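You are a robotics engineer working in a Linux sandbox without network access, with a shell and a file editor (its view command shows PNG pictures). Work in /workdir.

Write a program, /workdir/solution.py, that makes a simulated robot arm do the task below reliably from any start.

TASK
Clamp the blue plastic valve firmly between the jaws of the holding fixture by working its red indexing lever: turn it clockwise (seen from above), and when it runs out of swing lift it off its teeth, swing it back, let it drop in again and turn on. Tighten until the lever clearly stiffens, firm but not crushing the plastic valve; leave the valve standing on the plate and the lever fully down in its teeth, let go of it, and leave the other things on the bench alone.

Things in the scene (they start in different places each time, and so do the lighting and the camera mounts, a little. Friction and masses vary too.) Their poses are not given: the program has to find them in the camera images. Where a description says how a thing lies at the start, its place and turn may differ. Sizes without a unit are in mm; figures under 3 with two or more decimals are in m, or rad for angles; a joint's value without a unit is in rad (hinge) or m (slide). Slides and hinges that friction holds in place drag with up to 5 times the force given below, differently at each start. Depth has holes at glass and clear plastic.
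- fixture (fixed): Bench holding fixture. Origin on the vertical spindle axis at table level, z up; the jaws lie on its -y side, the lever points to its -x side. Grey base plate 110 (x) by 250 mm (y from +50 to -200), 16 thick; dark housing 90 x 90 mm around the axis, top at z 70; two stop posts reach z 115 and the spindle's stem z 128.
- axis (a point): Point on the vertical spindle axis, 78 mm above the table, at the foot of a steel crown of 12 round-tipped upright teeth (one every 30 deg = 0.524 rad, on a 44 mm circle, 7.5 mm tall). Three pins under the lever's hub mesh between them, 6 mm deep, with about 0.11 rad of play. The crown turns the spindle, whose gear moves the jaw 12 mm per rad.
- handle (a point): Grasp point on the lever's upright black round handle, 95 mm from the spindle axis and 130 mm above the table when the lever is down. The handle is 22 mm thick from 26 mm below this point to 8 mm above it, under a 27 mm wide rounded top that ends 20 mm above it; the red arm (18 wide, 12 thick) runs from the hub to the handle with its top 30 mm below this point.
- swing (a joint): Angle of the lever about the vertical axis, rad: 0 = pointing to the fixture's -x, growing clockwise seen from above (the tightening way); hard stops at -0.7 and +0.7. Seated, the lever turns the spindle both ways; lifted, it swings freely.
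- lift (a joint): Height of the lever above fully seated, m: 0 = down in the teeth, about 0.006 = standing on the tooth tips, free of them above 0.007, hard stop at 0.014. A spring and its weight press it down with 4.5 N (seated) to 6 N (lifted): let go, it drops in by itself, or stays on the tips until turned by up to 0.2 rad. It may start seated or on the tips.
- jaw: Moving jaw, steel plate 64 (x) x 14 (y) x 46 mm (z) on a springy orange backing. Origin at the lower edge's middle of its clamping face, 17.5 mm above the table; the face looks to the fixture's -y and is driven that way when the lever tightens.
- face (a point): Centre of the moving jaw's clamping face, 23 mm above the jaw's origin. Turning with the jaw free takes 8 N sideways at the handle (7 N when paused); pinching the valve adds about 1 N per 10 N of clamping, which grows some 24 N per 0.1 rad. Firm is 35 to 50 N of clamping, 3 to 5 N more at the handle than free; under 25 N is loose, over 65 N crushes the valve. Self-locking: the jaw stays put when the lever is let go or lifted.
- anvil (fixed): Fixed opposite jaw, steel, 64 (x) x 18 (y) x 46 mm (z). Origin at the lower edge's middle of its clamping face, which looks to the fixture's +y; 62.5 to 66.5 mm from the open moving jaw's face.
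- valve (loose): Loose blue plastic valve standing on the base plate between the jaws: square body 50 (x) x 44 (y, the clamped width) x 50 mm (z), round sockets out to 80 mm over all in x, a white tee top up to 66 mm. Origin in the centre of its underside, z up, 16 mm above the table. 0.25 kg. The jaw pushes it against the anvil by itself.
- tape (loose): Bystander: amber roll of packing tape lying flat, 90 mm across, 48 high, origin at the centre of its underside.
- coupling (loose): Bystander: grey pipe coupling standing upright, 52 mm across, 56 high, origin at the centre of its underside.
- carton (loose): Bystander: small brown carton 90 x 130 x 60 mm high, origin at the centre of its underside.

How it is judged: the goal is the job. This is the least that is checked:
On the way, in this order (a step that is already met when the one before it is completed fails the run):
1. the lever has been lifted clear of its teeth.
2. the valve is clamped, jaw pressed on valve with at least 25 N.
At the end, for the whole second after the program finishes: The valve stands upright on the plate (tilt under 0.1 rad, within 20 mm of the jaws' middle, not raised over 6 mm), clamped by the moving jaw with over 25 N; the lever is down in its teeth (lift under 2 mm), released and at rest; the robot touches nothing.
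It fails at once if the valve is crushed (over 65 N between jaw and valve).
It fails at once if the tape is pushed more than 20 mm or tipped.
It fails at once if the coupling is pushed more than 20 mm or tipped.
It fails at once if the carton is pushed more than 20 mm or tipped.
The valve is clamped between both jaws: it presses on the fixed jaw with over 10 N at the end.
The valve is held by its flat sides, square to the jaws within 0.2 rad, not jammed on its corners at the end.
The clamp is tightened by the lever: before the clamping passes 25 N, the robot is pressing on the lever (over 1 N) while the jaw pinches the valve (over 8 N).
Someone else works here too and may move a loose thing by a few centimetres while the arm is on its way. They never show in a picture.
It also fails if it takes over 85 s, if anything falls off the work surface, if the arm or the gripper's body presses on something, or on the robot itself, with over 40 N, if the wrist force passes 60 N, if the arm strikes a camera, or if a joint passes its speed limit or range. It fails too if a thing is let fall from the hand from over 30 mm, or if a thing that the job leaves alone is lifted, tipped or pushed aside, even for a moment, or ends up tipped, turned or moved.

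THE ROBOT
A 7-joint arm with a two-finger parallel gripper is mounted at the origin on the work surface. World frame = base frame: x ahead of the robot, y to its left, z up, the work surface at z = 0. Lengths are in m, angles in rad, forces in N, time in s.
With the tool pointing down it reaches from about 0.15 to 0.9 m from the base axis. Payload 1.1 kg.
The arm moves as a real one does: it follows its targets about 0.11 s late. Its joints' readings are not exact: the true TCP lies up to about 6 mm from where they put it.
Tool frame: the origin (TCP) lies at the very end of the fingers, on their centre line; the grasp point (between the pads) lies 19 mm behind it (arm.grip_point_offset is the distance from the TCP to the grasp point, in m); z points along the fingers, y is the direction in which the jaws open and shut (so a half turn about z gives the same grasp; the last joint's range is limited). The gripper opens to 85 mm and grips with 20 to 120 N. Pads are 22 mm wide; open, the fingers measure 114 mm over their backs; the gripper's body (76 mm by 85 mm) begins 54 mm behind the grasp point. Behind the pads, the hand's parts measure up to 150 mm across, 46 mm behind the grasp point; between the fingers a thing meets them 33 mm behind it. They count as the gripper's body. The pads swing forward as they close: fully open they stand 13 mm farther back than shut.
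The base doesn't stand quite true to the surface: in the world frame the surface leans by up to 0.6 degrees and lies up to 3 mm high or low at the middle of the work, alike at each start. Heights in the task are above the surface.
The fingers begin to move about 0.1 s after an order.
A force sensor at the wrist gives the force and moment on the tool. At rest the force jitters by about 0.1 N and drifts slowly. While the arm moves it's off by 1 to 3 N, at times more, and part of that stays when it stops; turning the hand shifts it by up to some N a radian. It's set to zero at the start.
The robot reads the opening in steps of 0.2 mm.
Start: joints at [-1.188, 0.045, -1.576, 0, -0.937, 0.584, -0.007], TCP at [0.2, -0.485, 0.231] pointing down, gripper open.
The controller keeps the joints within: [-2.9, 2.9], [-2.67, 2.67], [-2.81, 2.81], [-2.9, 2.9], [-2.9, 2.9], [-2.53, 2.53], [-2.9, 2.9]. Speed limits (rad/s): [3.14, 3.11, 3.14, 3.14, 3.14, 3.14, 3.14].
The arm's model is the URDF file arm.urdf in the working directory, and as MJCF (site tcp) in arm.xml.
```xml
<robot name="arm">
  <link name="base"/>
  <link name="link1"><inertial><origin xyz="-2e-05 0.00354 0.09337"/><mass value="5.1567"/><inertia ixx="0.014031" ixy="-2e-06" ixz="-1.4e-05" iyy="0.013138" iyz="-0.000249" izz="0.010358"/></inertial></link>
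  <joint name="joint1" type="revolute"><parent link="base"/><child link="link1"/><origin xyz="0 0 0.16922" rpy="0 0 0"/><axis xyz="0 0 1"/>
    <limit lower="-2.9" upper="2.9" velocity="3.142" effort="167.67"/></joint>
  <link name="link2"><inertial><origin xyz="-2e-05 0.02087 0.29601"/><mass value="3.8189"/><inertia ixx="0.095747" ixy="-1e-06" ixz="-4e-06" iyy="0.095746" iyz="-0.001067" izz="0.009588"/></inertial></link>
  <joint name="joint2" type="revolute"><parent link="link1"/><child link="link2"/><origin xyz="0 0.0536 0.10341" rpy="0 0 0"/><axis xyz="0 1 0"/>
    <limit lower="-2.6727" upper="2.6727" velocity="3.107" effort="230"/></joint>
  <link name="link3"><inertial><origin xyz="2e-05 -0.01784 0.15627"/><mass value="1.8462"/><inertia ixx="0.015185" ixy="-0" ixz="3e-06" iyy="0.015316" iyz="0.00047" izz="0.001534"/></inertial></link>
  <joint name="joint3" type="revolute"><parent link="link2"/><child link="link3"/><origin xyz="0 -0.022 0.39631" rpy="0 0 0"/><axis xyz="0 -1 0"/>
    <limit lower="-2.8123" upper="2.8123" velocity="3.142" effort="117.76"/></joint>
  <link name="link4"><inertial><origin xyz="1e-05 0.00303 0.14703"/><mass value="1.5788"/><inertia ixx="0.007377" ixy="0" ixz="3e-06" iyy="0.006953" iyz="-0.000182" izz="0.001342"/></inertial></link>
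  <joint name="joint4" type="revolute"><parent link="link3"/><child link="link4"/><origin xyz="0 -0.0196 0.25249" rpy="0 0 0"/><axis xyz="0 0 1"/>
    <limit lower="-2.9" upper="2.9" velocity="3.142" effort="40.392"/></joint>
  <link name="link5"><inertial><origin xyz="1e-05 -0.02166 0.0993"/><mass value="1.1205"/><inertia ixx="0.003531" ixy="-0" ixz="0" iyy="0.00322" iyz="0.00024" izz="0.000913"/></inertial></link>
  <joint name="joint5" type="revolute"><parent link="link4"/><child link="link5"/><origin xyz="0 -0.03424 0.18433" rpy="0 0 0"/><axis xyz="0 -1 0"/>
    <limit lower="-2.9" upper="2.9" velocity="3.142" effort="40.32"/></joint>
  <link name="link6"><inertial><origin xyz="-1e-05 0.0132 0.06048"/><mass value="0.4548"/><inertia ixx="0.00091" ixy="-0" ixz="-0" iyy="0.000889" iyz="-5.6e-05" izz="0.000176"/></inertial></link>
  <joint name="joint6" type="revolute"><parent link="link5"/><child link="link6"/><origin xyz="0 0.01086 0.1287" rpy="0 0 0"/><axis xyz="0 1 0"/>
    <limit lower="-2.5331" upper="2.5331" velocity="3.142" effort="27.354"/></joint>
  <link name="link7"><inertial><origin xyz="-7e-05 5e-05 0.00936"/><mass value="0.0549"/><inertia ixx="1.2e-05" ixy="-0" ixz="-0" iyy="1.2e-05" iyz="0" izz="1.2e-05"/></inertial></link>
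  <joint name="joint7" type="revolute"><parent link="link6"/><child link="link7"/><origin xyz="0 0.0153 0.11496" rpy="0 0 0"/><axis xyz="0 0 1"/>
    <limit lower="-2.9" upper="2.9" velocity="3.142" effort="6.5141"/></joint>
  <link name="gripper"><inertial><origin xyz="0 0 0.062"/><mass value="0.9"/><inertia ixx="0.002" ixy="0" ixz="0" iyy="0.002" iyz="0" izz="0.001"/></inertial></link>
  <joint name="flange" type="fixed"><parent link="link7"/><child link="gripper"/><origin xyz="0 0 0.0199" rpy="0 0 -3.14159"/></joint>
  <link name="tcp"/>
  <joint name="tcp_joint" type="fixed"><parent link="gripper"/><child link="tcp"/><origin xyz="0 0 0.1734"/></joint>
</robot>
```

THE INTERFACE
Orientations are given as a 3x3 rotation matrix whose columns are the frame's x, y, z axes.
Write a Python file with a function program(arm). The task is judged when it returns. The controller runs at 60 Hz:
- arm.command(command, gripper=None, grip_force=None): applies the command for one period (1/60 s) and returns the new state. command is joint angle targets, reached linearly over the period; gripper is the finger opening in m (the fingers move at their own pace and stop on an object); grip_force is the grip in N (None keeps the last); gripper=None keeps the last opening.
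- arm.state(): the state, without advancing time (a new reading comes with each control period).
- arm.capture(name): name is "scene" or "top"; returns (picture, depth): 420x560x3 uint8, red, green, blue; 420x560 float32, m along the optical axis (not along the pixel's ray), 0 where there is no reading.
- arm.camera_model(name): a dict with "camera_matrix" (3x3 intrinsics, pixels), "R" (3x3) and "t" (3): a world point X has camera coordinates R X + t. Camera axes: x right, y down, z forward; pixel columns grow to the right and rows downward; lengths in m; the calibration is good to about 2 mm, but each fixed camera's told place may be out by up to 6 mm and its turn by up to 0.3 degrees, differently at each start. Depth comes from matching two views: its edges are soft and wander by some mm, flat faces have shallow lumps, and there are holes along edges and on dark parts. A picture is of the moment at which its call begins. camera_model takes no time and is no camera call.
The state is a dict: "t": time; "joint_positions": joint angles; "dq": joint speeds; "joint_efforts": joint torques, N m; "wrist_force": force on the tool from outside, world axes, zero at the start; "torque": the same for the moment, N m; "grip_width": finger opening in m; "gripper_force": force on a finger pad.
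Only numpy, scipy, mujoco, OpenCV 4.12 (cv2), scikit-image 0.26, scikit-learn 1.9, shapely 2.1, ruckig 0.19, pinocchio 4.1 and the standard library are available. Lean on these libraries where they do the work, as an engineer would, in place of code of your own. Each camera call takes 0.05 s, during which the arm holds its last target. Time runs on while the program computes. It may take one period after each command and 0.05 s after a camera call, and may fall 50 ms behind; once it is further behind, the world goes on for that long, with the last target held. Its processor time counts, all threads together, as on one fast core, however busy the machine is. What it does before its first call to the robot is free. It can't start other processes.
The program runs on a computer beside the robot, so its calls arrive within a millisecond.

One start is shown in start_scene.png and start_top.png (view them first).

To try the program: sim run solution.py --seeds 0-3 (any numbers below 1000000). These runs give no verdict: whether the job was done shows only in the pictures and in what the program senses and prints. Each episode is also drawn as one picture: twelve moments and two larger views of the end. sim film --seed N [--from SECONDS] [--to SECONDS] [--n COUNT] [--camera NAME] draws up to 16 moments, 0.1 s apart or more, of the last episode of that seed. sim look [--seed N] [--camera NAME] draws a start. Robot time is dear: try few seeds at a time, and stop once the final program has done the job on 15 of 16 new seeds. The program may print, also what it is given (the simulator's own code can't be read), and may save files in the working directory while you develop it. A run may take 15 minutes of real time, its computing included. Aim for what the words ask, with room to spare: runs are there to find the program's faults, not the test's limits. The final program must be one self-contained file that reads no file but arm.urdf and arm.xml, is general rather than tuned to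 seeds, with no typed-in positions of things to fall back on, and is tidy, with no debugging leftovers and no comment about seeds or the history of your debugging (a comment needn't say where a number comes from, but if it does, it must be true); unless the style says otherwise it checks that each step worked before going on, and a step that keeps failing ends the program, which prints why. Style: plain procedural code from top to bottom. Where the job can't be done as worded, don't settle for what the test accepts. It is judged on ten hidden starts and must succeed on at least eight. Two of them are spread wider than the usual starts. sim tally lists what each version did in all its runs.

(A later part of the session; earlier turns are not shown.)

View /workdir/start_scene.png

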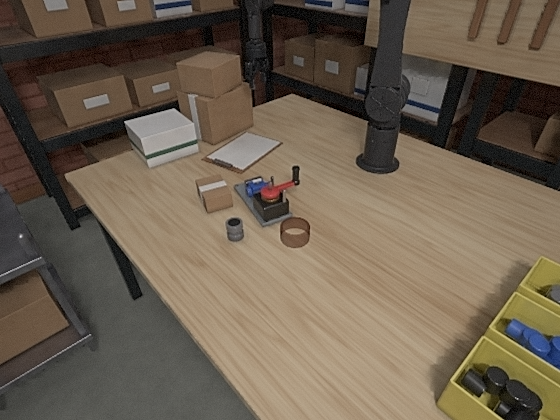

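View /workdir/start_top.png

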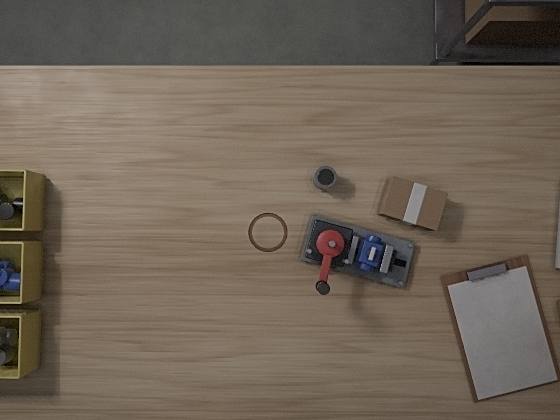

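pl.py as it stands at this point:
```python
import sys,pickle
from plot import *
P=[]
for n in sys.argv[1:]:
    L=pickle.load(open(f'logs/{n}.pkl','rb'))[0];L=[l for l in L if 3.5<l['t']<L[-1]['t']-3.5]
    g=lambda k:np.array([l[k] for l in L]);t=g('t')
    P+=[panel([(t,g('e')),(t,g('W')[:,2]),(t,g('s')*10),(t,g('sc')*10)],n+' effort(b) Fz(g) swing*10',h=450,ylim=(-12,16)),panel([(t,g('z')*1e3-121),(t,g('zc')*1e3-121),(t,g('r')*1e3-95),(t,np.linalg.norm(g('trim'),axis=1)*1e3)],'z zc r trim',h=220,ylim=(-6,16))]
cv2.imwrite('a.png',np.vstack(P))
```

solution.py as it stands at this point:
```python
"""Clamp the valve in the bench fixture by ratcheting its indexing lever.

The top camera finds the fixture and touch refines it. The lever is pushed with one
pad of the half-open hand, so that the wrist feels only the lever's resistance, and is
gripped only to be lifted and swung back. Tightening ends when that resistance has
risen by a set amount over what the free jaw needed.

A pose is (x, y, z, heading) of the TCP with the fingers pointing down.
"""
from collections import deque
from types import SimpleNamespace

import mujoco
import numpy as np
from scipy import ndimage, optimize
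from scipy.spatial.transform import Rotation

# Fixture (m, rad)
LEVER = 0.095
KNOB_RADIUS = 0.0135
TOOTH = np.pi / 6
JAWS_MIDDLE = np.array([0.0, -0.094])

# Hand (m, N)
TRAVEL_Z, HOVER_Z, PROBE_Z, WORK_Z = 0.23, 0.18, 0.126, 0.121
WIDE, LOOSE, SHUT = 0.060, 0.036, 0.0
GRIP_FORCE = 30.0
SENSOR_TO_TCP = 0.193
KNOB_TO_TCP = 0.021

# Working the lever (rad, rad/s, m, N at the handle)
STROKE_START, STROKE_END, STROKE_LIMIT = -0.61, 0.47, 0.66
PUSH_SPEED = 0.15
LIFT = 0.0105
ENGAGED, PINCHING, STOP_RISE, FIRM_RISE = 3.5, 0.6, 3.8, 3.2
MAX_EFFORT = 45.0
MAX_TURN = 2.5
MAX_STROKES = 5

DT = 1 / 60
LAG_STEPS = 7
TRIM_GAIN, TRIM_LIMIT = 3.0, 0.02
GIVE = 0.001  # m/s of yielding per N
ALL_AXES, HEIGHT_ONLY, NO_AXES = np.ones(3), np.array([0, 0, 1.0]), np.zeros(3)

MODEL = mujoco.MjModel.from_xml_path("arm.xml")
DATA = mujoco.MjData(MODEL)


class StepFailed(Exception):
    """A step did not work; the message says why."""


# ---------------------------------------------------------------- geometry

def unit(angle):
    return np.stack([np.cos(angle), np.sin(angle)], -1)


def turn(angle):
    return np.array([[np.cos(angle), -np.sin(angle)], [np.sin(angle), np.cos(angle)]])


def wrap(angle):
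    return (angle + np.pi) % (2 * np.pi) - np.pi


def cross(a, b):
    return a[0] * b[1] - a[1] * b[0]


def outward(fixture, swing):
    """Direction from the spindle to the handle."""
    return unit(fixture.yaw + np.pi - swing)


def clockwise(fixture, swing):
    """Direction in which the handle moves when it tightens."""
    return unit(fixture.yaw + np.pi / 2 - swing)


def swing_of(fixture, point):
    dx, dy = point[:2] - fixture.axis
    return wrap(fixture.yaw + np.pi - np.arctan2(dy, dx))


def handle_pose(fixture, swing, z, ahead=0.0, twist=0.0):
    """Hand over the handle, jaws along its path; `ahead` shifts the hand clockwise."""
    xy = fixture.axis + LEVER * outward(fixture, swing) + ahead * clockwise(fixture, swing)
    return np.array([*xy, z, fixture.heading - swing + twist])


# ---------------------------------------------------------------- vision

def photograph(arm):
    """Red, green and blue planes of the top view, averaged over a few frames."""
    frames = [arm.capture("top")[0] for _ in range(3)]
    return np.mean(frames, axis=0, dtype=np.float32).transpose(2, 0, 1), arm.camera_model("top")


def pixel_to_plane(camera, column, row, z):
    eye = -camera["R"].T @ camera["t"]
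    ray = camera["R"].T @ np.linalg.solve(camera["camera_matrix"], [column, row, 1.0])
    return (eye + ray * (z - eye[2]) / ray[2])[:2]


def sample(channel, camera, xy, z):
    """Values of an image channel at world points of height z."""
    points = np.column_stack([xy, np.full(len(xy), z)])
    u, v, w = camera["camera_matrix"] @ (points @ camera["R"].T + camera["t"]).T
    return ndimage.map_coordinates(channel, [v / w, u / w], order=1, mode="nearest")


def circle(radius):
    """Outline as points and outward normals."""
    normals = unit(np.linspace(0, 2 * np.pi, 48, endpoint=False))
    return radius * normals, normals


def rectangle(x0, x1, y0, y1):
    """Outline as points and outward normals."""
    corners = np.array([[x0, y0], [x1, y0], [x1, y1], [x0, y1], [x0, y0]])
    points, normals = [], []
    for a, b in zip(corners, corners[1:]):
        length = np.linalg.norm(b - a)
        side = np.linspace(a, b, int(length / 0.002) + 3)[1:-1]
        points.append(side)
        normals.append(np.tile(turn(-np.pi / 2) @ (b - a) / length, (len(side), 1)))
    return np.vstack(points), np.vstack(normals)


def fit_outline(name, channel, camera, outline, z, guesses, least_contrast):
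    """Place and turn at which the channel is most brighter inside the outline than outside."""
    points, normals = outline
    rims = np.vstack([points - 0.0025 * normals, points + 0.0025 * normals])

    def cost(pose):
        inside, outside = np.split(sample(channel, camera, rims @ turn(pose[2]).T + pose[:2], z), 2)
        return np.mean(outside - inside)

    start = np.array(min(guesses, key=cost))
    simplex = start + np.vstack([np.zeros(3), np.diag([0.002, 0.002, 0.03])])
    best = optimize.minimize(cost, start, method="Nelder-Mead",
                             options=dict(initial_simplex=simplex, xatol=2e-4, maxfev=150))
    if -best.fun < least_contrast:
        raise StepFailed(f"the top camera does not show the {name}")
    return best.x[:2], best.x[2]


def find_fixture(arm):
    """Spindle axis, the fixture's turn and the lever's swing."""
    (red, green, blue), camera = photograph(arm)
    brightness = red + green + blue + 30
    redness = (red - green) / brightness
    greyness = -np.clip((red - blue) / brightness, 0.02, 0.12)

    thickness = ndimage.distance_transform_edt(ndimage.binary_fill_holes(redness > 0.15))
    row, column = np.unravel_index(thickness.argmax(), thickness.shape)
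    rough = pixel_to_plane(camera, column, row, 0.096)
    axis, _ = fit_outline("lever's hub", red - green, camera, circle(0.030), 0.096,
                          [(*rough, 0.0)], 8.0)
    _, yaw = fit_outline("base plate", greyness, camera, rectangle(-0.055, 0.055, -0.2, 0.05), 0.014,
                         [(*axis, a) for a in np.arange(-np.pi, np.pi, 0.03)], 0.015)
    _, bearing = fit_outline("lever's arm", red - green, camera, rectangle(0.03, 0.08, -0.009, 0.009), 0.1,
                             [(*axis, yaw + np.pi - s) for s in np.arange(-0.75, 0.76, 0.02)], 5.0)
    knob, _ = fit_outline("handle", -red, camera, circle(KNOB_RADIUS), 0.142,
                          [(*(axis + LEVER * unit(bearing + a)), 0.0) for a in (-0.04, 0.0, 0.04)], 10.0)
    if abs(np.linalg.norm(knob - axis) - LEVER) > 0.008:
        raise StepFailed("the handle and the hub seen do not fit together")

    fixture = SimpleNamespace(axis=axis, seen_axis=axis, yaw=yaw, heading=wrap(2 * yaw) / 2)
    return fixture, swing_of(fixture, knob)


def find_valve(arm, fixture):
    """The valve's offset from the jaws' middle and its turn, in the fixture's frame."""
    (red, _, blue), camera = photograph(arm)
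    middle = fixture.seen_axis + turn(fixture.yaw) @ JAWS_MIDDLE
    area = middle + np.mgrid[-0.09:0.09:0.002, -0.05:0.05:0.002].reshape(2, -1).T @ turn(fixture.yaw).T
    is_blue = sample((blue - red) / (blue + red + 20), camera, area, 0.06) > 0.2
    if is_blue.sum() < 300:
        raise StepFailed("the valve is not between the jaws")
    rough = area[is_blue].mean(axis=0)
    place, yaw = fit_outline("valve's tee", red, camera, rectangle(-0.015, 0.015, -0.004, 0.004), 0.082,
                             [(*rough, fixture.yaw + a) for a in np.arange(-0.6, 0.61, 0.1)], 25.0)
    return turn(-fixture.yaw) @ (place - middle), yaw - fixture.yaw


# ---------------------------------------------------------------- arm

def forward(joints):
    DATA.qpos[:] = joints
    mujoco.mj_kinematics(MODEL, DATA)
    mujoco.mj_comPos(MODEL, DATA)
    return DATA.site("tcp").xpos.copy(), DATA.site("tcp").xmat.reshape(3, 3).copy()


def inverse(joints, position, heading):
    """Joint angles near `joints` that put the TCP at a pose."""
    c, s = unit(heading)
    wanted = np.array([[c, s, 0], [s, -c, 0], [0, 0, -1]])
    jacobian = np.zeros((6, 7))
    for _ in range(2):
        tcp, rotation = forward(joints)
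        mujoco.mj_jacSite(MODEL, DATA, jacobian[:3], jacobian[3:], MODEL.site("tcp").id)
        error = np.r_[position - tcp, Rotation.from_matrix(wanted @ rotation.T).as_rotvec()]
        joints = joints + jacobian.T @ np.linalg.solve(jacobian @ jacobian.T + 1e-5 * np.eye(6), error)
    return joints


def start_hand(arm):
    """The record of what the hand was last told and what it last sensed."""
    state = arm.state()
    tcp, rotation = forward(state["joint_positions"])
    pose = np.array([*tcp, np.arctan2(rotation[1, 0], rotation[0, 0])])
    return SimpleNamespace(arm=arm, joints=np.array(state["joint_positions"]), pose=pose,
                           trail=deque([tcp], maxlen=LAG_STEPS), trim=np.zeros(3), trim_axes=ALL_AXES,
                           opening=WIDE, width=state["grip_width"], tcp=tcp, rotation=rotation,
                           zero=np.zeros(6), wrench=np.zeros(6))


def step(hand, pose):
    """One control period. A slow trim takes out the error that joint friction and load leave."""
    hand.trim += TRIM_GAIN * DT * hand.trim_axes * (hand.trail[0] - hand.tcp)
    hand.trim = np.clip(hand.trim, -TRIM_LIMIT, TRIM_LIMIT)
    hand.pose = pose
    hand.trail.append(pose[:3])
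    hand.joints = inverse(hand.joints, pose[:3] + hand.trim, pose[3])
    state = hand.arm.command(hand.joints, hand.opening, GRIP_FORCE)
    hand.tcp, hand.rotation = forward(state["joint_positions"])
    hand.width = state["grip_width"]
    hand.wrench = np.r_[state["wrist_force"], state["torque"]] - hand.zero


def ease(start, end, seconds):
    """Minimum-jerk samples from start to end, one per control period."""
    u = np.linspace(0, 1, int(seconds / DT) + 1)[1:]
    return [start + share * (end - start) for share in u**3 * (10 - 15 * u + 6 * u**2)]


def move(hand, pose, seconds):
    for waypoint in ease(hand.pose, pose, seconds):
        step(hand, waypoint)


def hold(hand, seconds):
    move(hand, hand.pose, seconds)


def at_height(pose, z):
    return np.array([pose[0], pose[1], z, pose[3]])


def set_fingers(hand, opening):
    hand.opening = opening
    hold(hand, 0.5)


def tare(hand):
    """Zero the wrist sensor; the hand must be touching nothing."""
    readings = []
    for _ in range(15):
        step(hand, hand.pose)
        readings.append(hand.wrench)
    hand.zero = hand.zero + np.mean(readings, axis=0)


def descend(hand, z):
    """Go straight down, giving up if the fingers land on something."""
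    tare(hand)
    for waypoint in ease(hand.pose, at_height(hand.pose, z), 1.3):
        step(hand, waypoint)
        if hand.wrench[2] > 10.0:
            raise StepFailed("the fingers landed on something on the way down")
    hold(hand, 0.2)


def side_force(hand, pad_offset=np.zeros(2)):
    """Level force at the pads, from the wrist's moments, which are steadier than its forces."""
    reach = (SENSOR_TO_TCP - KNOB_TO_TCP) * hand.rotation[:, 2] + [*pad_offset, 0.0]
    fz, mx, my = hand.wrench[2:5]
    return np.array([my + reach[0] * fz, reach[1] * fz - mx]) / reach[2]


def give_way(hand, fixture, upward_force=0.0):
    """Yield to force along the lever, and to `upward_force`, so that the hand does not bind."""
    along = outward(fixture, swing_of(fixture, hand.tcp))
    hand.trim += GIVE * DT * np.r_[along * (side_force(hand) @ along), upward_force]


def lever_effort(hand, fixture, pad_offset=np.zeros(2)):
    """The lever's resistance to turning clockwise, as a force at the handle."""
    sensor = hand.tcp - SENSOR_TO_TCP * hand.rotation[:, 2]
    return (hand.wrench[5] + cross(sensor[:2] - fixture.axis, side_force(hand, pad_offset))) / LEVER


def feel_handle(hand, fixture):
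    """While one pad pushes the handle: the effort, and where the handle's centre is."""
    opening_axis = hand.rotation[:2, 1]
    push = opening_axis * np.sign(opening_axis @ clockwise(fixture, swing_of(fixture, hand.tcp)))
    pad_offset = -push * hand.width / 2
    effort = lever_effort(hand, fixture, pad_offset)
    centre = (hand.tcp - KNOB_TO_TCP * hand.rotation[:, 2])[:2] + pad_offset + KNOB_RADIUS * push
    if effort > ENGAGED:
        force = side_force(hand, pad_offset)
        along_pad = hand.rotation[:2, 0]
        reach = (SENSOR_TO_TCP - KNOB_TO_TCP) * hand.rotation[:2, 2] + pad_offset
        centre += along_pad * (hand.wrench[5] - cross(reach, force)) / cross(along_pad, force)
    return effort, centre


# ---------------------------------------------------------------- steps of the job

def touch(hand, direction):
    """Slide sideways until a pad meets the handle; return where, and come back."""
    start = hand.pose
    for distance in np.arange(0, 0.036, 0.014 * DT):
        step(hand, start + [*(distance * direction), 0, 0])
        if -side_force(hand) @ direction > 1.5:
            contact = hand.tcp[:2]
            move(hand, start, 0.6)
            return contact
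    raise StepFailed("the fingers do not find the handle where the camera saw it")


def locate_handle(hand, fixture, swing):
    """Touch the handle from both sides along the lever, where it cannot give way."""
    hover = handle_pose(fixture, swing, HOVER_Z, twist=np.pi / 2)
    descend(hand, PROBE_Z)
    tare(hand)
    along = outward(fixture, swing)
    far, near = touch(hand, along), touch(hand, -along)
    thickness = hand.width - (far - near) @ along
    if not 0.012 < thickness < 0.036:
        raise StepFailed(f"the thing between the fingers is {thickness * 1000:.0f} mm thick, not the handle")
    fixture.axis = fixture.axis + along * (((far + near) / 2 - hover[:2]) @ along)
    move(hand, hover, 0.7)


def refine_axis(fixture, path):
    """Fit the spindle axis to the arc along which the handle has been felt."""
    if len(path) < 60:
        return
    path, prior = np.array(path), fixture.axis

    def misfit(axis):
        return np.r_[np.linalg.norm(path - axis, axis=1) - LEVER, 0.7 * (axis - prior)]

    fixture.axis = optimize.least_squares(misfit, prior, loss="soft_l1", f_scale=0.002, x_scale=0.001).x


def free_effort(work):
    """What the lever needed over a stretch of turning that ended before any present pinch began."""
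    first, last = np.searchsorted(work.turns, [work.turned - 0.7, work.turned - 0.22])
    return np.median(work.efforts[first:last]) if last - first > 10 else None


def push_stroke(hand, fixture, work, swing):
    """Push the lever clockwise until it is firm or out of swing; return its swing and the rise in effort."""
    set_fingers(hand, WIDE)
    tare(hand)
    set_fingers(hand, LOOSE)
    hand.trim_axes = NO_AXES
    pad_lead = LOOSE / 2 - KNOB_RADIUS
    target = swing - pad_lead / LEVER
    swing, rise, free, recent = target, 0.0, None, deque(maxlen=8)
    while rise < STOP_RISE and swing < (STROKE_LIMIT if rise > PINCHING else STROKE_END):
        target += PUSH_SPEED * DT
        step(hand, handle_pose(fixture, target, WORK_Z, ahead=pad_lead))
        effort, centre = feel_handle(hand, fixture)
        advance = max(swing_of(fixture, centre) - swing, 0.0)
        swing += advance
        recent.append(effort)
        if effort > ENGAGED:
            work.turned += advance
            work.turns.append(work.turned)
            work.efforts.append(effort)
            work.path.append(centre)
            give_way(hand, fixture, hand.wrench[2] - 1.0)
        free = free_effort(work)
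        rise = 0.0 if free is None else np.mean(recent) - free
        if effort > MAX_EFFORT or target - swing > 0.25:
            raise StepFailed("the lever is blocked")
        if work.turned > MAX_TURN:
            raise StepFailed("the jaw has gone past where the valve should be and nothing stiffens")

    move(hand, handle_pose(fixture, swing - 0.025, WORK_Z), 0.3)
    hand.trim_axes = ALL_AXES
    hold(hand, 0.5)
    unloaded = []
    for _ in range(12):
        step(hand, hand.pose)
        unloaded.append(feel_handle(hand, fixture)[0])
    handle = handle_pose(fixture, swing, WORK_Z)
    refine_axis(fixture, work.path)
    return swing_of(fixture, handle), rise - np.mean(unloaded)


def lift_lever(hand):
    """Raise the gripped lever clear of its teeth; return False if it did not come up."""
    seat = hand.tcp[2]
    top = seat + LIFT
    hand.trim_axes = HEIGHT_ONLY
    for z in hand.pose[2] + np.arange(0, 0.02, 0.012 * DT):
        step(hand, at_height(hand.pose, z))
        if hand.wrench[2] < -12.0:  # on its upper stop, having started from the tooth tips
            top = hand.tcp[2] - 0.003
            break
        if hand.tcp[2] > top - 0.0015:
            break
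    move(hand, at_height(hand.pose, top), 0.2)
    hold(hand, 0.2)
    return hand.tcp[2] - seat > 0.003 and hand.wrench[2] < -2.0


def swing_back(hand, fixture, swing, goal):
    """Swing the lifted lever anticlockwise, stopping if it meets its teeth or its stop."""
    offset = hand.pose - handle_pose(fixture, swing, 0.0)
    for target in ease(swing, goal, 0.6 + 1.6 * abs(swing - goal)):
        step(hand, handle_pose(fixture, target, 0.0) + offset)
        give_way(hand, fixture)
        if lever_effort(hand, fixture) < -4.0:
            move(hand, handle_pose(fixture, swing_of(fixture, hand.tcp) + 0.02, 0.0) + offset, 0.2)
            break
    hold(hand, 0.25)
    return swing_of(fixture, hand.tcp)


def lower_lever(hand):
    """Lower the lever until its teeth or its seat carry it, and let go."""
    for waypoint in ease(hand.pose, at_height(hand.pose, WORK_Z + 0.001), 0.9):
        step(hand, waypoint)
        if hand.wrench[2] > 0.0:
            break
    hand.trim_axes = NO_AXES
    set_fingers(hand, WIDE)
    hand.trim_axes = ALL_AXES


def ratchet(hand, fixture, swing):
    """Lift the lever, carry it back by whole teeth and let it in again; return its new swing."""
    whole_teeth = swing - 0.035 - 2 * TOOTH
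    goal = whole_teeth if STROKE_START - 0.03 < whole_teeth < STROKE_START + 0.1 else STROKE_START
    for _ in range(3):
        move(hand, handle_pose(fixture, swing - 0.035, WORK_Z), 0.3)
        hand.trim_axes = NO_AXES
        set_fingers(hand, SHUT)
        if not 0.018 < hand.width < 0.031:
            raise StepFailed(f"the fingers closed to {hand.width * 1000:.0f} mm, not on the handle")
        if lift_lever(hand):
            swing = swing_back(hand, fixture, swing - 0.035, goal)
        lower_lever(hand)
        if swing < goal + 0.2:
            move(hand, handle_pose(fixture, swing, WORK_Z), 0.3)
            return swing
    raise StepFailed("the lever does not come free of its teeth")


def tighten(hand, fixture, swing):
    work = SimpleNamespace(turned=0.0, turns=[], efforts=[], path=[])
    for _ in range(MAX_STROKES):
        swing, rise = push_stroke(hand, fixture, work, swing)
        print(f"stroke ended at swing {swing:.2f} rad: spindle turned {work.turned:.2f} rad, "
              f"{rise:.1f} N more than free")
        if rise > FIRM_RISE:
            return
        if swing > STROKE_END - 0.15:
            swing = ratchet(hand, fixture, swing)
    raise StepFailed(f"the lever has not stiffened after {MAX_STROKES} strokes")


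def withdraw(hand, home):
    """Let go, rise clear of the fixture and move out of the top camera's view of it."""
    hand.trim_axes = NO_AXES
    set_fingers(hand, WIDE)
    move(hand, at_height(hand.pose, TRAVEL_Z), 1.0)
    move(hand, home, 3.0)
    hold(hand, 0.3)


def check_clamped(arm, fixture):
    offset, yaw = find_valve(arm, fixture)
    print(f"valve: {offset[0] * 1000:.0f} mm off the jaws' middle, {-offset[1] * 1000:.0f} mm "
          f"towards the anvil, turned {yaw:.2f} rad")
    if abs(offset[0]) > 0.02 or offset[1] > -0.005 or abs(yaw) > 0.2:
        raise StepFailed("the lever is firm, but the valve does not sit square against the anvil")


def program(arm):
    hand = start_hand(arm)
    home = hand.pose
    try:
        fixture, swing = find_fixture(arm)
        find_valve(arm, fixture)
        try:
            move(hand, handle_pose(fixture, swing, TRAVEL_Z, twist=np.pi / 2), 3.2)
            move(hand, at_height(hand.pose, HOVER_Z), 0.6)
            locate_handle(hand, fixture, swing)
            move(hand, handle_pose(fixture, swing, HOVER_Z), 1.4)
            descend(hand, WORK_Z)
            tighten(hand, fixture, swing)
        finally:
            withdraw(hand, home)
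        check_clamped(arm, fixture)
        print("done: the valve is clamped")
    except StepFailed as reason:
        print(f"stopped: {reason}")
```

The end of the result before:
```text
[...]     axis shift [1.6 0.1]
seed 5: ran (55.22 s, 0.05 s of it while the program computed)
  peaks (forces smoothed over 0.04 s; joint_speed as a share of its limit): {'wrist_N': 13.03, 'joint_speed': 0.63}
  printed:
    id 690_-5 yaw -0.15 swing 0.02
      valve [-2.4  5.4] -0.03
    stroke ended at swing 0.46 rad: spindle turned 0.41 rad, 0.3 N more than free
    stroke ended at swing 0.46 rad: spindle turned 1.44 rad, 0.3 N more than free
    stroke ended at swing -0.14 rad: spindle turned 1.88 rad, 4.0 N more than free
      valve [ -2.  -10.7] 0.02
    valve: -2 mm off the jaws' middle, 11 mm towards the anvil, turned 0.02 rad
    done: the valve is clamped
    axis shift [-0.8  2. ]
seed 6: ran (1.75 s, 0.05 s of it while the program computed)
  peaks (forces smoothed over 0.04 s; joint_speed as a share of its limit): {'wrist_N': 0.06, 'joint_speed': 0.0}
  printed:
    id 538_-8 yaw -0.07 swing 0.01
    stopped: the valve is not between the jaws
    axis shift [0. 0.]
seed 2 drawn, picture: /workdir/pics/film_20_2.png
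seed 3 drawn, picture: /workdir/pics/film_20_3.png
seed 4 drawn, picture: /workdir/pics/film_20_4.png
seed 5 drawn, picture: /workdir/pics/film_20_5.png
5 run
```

```bash
cd /workdir; python pl.py 659_47 609_40; cat > diff.py <<'E'
import sys,pickle,cv2,numpy as np
o=[]
for n in sys.argv[1:]:
    _,a,b=pickle.load(open(f'logs/{n}.pkl','rb'));g=lambda x:cv2.cvtColor(x,cv2.COLOR_RGB2GRAY)
    o.append(np.dstack([g(a),g(a),g(b)])[60:340,70:470])
while len(o)%4:o.append(o[0]*0)
cv2.imwrite('b.png',np.vstack([np.hstack(o[i:i+4]) for i in range(0,len(o),4)]))
E
python diff.py 635_33 496_259 618_130 659_47 609_40 571_-15 690_-5
cat > v4.py <<'E'
import pickle,solution as S,numpy as np
from types import SimpleNamespace as N
for s in range(8):
    d=pickle.load(open(f'data/s{s}.pkl','rb'));it=iter(d['top']*9)
    arm=N(capture=lambda n:next(it),camera_model=lambda n:d['top_m'])
    f,sw=S.find_fixture(arm);(r,g,b),cam=S.photograph(arm)
    mid=f.axis+S.turn(f.yaw)@S.JAWS_MIDDLE
    area = mid + np.mgrid[-0.09:0.09:0.002, -0.05:0.05:0.002].reshape(2, -1).T @ S.turn(f.yaw).T
    v=S.sample((b-r)/(b+r+20),cam,area,.06);print(s,[(v>k).sum() for k in (.05,.08,.1,.12,.15,.2,.25)],np.percentile(v,[50,95]).round(2))
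    red=(r-g)/(r+g+b+30);print('   red',np.percentile(S.sample(red,cam,f.axis+S.circle(.022)[0],.1),[0,10,50]).round(2),np.percentile(red,[50,90,99]).round(2),np.percentile((r-b)/(r+g+b+30),[30,50]).round(2))
E
python v4.py
```

View /workdir/a.png

View /workdir/b.png

```text
0 [np.int64(1239), np.int64(1055), np.int64(1005), np.int64(953), np.int64(895), np.int64(781), np.int64(614)] [0.01 0.31]
   red [0.21 0.23 0.25] [0.04 0.05 0.09] [0.08 0.08]
1 [np.int64(1250), np.int64(1110), np.int64(1043), np.int64(988), np.int64(918), np.int64(803), np.int64(598)] [0.01 0.31]
   red [0.12 0.17 0.25] [0.03 0.04 0.1 ] [0.08 0.09]
2 [np.int64(1150), np.int64(1028), np.int64(981), np.int64(933), np.int64(865), np.int64(726), np.int64(538)] [-0.    0.31]
   red [0.15 0.17 0.24] [0.04 0.05 0.09] [0.09 0.09]
3 [np.int64(1166), np.int64(1028), np.int64(976), np.int64(918), np.int64(847), np.int64(733), np.int64(548)] [0.  0.3]
   red [0.14 0.17 0.24] [0.04 0.05 0.09] [0.08 0.09]
4 [np.int64(1263), np.int64(1082), np.int64(1006), np.int64(950), np.int64(875), np.int64(749), np.int64(530)] [0.02 0.29]
   red [0.18 0.2  0.24] [0.03 0.04 0.09] [0.08 0.09]
5 [np.int64(1266), np.int64(1100), np.int64(1044), np.int64(984), np.int64(919), np.int64(816), np.int64(662)] [0.01 0.33]
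   red [0.21 0.21 0.25] [0.04 0.05 0.09] [0.08 0.09]
6 [np.int64(951), np.int64(838), np.int64(770), np.int64(708), np.int64(598), np.int64(179), np.int64(20)] [-0.01  0.2 ]
   red [0.17 0.19 0.22] [0.05 0.06 0.09] [0.09 0.1 ]
7 [np.int64(1162), np.int64(1045), np.int64(971), np.int64(927), np.int64(872), np.int64(772), np.int64(642)] [0.   0.32]
   red [0.11 0.16 0.25] [0.05 0.06 0.09] [0.09 0.09]
```

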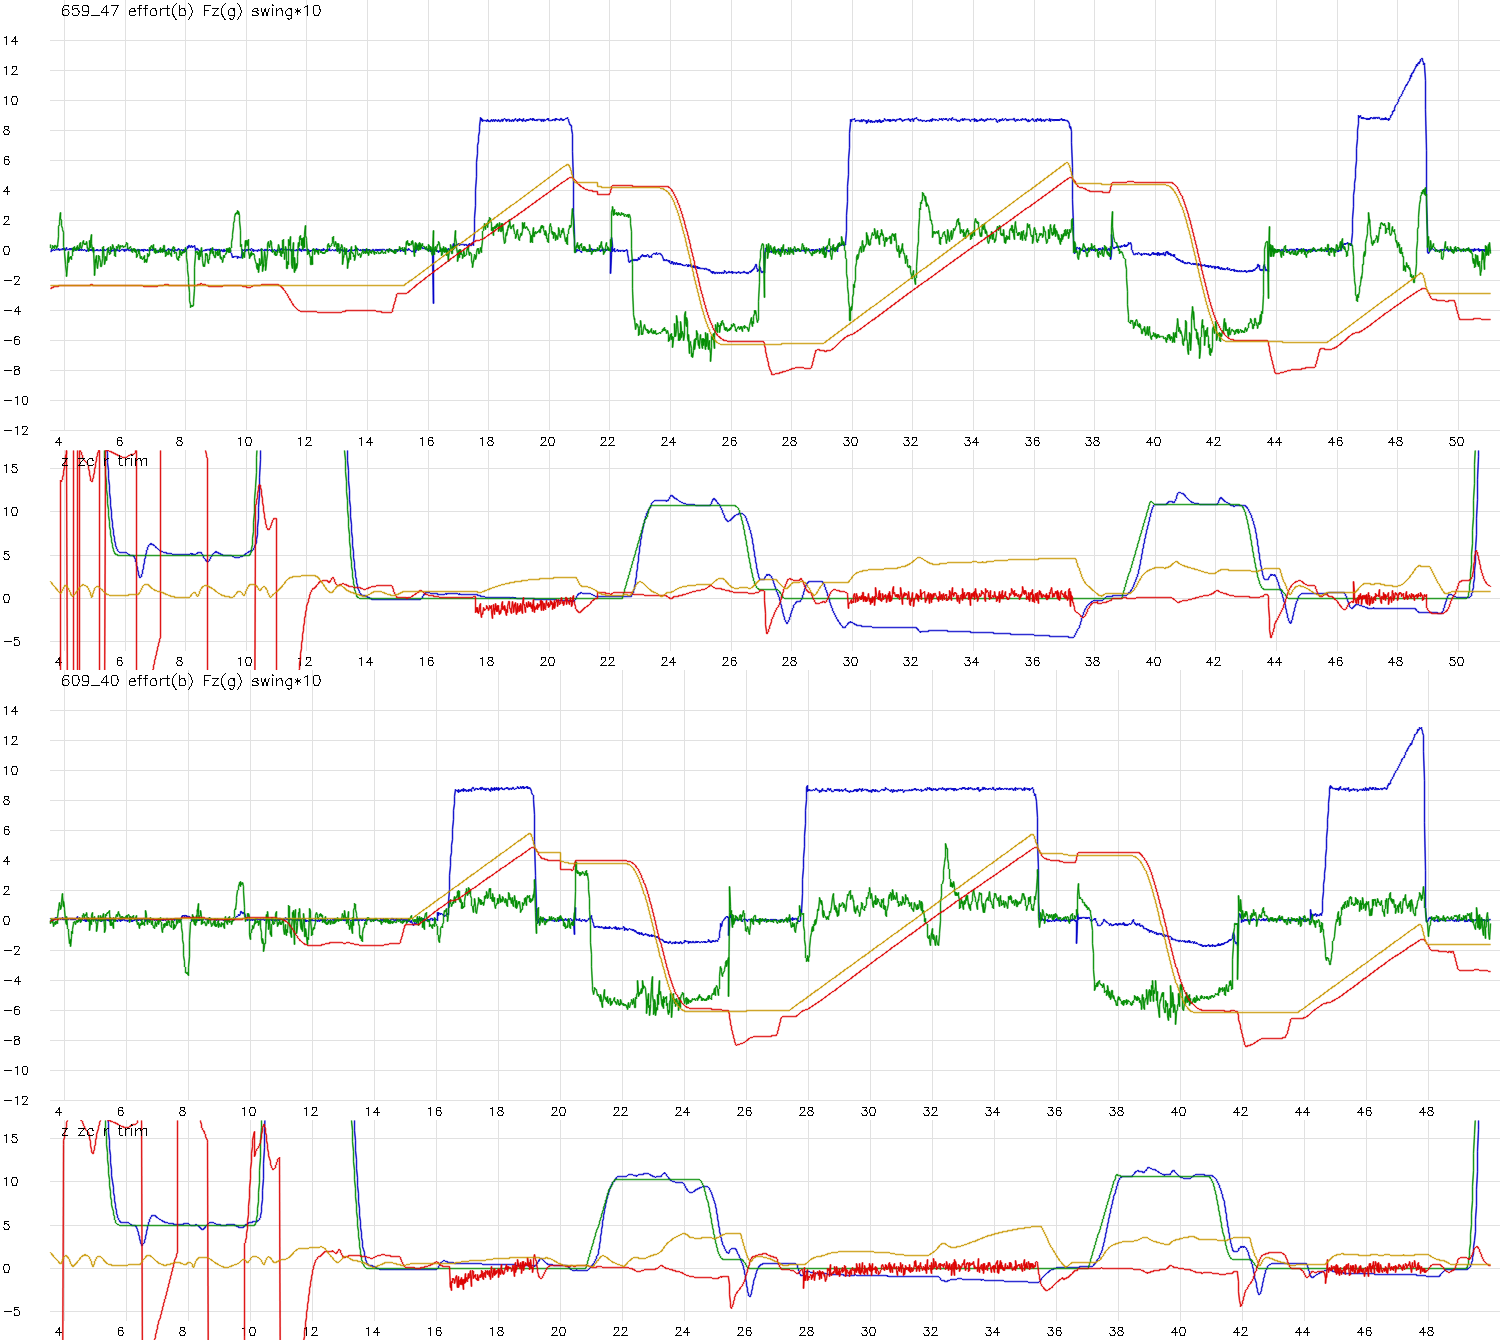

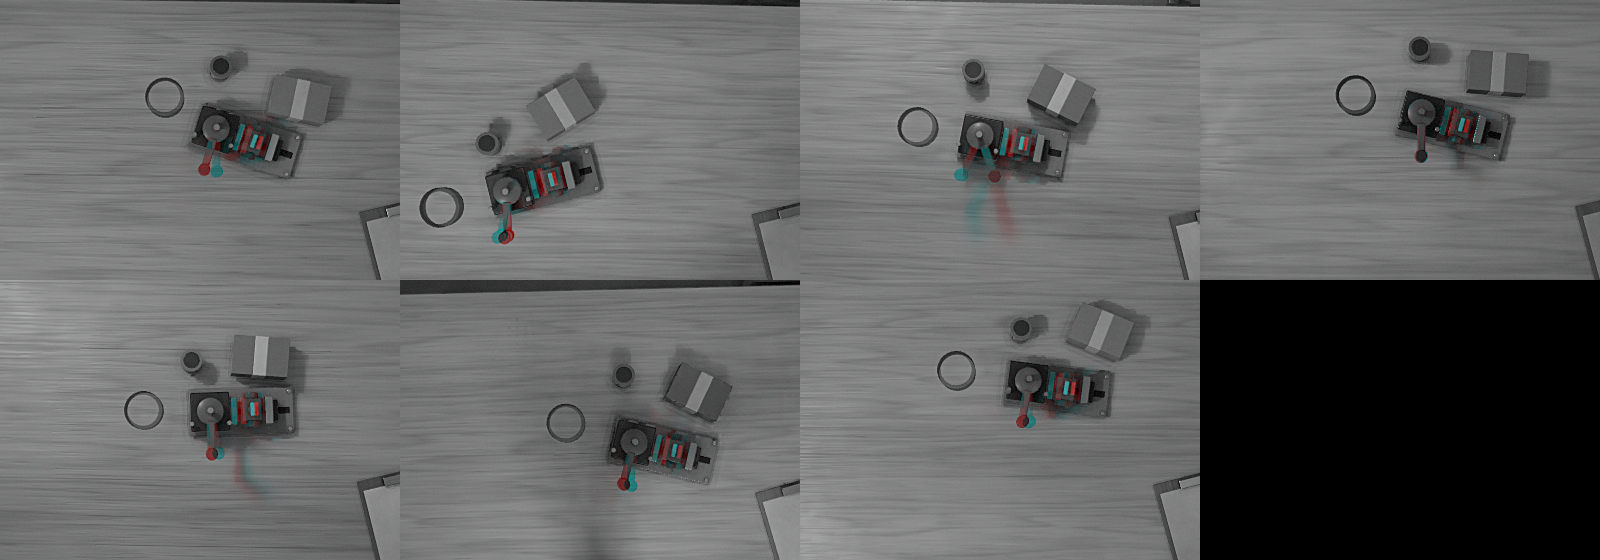

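```bash
cd /workdir; python - <<'E'
s=open('solution.py').read()
def rep(a,b):
    global s
    assert s.count(a)==1,a
    s=s.replace(a,b)
rep('''    is_blue = sample((blue - red) / (blue + red + 20), camera, area, 0.06) > 0.2
    if is_blue.sum() < 300:
        raise StepFailed("the valve is not between the jaws")
    rough = area[is_blue].mean(axis=0)
''','''    blueness = sample((blue - red) / (blue + red + 20), camera, area, 0.06)
    plate_level, valve_level = np.percentile(blueness, [50, 95])
    if valve_level - plate_level < 0.06:
        raise StepFailed("the valve is not between the jaws")
    rough = area[blueness > (plate_level + valve_level) / 2].mean(axis=0)
''')
open('solution.py','w').write(s)
E
cat solution.py > surv.py; cat >> surv.py <<'E'

import pickle
def program(arm):
    d={n:[arm.capture(n) for i in range(3)] for n in ('top',)};d['top_m']=arm.camera_model('top');d['scene0']=arm.capture('scene')[0];d['scene_m']=arm.camera_model('scene')
    name='data/v%d.pkl'%(int(d['top'][0][0].sum())%1000000)
    try:
        hand=start_hand(arm);f,s=find_fixture(arm);print(name,f.axis.round(3),'%.2f %.2f'%(f.yaw,s),find_valve(arm,f))
        move(hand, handle_pose(f, s, TRAVEL_Z, twist=np.pi / 2), 3.2)
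        move(hand, at_height(hand.pose, HOVER_Z), 0.6);descend(hand,PROBE_Z)
    except StepFailed as e: print(name,e)
    d['scene1']=arm.capture('scene')[0];pickle.dump(d,open(name,'wb'))
E
sim run surv.py --seeds 20-43 | grep -v -e drawn -e printed -e peaks
cat > knee.py <<'E'
import sys,pickle,numpy as np
for n in sys.argv[1:]:
    L=pickle.load(open(f'logs/{n}.pkl','rb'))[0];e=np.array([l['e'] for l in L]);s=np.array([l['s'] for l in L])
    w=np.array([l['w'] for l in L]);e[abs(w-.036)>.003]=0;k=e.argmax();i=np.arange(k-75,k+1);allf=np.median(e[e>5])
    m=i[(e[i]>allf+.7)&(e[i]<allf+3.5)];a,b=np.polyfit(s[m],e[m],1);knee=(allf-b)/a;top=s[k-5:k+15].max()
    print(n,'free %.2f rise %.2f slope %.1f past knee %.3f -> %.0f N by angle'%(allf,e[k-2:k+3].mean()-allf,a,top-knee,240*(top-knee)))
E
python knee.py 635_33 496_259 618_130 659_47 609_40 571_-15 690_-5
```

```text
seed 20: ran (7.46 s, 0.06 s of it while the program computed)
    data/v322405.pkl [ 0.666 -0.066] 0.01 0.03 (array([ 0.00234963, -0.0007534 ]), np.float64(-0.008735212301685188))
seed 21: ran (7.45 s, 0.05 s of it while the program computed)
    data/v281564.pkl [ 0.59  -0.001] -0.24 -0.25 (array([0.00345238, 0.00265811]), np.float64(0.008798038903553601))
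seed 22: ran (7.45 s, 0.05 s of it while the program computed)
    data/v881023.pkl [ 0.638 -0.003] 0.09 0.03 (array([-0.00330361,  0.00175704]), np.float64(-0.06057991666364044))
seed 23: ran (7.46 s, 0.06 s of it while the program computed)
    data/v672020.pkl [0.626 0.137] -0.24 0.20 (array([2.06319665e-03, 5.61750869e-05]), np.float64(-0.008346548587058356))
seed 24: ran (7.45 s, 0.05 s of it while the program computed)
    data/v322458.pkl [0.556 0.022] -0.00 -0.49 (array([0.00341233, 0.00420616]), np.float64(0.0002842199822821324))
seed 25: ran (7.46 s, 0.06 s of it while the program computed)
    data/v61416.pkl [ 0.505 -0.082] -0.08 0.01 (array([-0.00236623, -0.00142391]), np.float64(0.044395016109154584))
seed 26: ran (7.45 s, 0.05 s of it while the program computed)
    data/v344922.pkl [ 0.601 -0.067] 0.13 0.21 (array([-0.00015689, -0.00095427]), np.float64(-0.022842190279377728))
seed 27: ran (7.45 s, 0.05 s of it while the program computed)
    data/v814846.pkl [0.563 0.1  ] -0.10 -0.03 (array([-0.00212301,  0.00385171]), np.float64(-0.0348369567459544))
seed 28: ran (7.45 s, 0.05 s of it while the program computed)
    data/v274272.pkl [0.713 0.033] -0.25 -0.43 (array([-0.00117838,  0.00290539]), np.float64(0.01063278178942123))
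seed 29: ran (7.46 s, 0.06 s of it while the program computed)
    data/v374693.pkl [0.566 0.102] -0.14 -0.06 (array([-0.00370604, -0.00071914]), np.float64(0.019858136061612186))
seed 30: ran (7.45 s, 0.05 s of it while the program computed)
    data/v438477.pkl [0.531 0.022] 0.06 0.01 (array([-0.00094178,  0.00171648]), np.float64(0.01058853607370737))
seed 31: ran (7.45 s, 0.05 s of it while the program computed)
    data/v252943.pkl [0.661 0.003] -0.03 0.02 (array([ 0.00441357, -0.0008032 ]), np.float64(0.03427983490936474))
seed 32: ran (7.45 s, 0.05 s of it while the program computed)
    data/v57414.pkl [ 0.579 -0.039] -0.11 0.05 (array([0.0025559 , 0.00053239]), np.float64(0.0073519082235781325))
seed 33: ran (7.4 s)
    data/v87851.pkl [0.515 0.135] -0.15 -0.05 (array([-0.00260393,  0.00081331]), np.float64(-0.049887749738260795))
seed 34: ran (7.4 s)
    data/v982664.pkl [0.565 0.005] 0.10 -0.22 (array([-0.00027431,  0.00463198]), np.float64(0.009695312439113438))
seed 35: ran (7.45 s, 0.05 s of it while the program computed)
    data/v574227.pkl [ 0.562 -0.056] 0.27 0.04 (array([0.00227687, 0.00369813]), np.float64(-0.027067627092502156))
seed 36: ran (7.45 s, 0.05 s of it while the program computed)
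    data/v179585.pkl [ 0.627 -0.03 ] -0.06 -0.03 (array([-0.00161746, -0.00253513]), np.float64(-0.015795263678986565))
seed 37: ran (7.45 s, 0.05 s of it while the program computed)
    data/v957799.pkl [ 0.68  -0.012] 0.12 -0.00 (array([-0.00199243, -0.00219886]), np.float64(-0.009502965459461665))
seed 38: ran (7.46 s, 0.06 s of it while the program computed)
    data/v230950.pkl [ 0.548 -0.057] 0.08 -0.52 (array([-0.00059084,  0.0003768 ]), np.float64(-0.07990159604573596))
seed 39: ran (7.45 s, 0.05 s of it while the program computed)
    data/v891155.pkl [ 0.547 -0.011] -0.12 0.01 (array([0.00344447, 0.00147571]), np.float64(-0.003383229748246702))
seed 40: ran (7.45 s, 0.05 s of it while the program computed)
    data/v200567.pkl [0.618 0.026] -0.28 -0.18 (array([0.00149135, 0.00323935]), np.float64(-0.04203002717564319))
seed 41: ran (7.45 s, 0.05 s of it while the program computed)
    data/v695500.pkl [0.543 0.023] 0.19 0.21 (array([-0.00157344,  0.00200531]), np.float64(0.03374823391591994))
seed 42: ran (7.45 s, 0.05 s of it while the program computed)
    data/v408076.pkl [0.517 0.074] 0.11 -0.01 (array([-0.00220731, -0.00011188]), np.float64(0.04385527896619504))
seed 43: ran (7.45 s, 0.05 s of it while the program computed)
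    data/v106834.pkl [ 0.601 -0.156] 0.20 0.24 (array([-0.00085474,  0.00138083]), np.float64(0.029918234095819785))
24 run
635_33 free 8.82 rise 4.37 slope 29.0 past knee 0.158 -> 38 N by angle
496_259 free 9.38 rise 3.80 slope 27.3 past knee 0.146 -> 35 N by angle
618_130 free 9.00 rise 4.10 slope 27.7 past knee 0.156 -> 37 N by angle
659_47 free 8.68 rise 4.04 slope 28.2 past knee 0.153 -> 37 N by angle
609_40 free 8.71 rise 4.05 slope 28.3 past knee 0.154 -> 37 N by angle
571_-15 free 8.51 rise 4.09 slope 27.4 past knee 0.160 -> 39 N by angle
690_-5 free 8.72 rise 4.11 slope 26.6 past knee 0.159 -> 38 N by angle
```

```bash
cd /workdir; python - <<'E'
import glob,pickle,cv2,numpy as np
o=[];fs=sorted(glob.glob('data/v*.pkl'))
for n in fs:
    d=pickle.load(open(n,'rb'));g=lambda x:cv2.cvtColor(x,cv2.COLOR_RGB2GRAY)
    a,b=g(d['scene0']),g(d['scene1']);o.append(cv2.resize(np.dstack([a,a,b])[130:290,150:390],None,fx=1.6,fy=1.6))
cv2.imwrite('b.png',np.vstack([np.hstack(o[i:i+4]) for i in range(0,len(o),4)]))
import solution as S
from types import SimpleNamespace as N
fo=S.fit_outline;rec={}
def f2(name,ch,cam,ol,z,gs,lc):
    p,a=fo(name,ch,cam,ol,z,gs,lc);pt,nm=ol;T=S.turn(a).T
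    rec.setdefault(name,[]).append(np.mean(S.sample(ch,cam,(pt-.0025*nm)@T+p,z)-S.sample(ch,cam,(pt+.0025*nm)@T+p,z))/lc);rec['p'+name]=p;return p,a
S.fit_outline=f2;out=[]
for n in fs+glob.glob('data/s*.pkl'):
    d=pickle.load(open(n,'rb'));it=iter(d['top']*9);arm=N(capture=lambda n:next(it),camera_model=lambda n:d['top_m'])
    f,s=S.find_fixture(arm);S.find_valve(arm,f);out.append([np.linalg.norm(rec['phandle']-f.axis)*1e3,np.linalg.norm(rec['pbase plate']-f.axis)*1e3])
for k,v in rec.items():
    if k[0]!='p':print(k,'contrast/threshold min %.1f med %.1f'%(min(v),np.median(v)))
print(np.min(out,0),np.max(out,0))
E
```

View /workdir/b.png

```text
lever's hub contrast/threshold min 2.3 med 3.0
base plate contrast/threshold min 1.9 med 2.5
lever's arm contrast/threshold min 2.3 med 4.1
handle contrast/threshold min 3.7 med 6.2
valve's tee contrast/threshold min 3.5 med 4.3
[93.27537149  0.53551529] [97.66457719  3.50691665]
```

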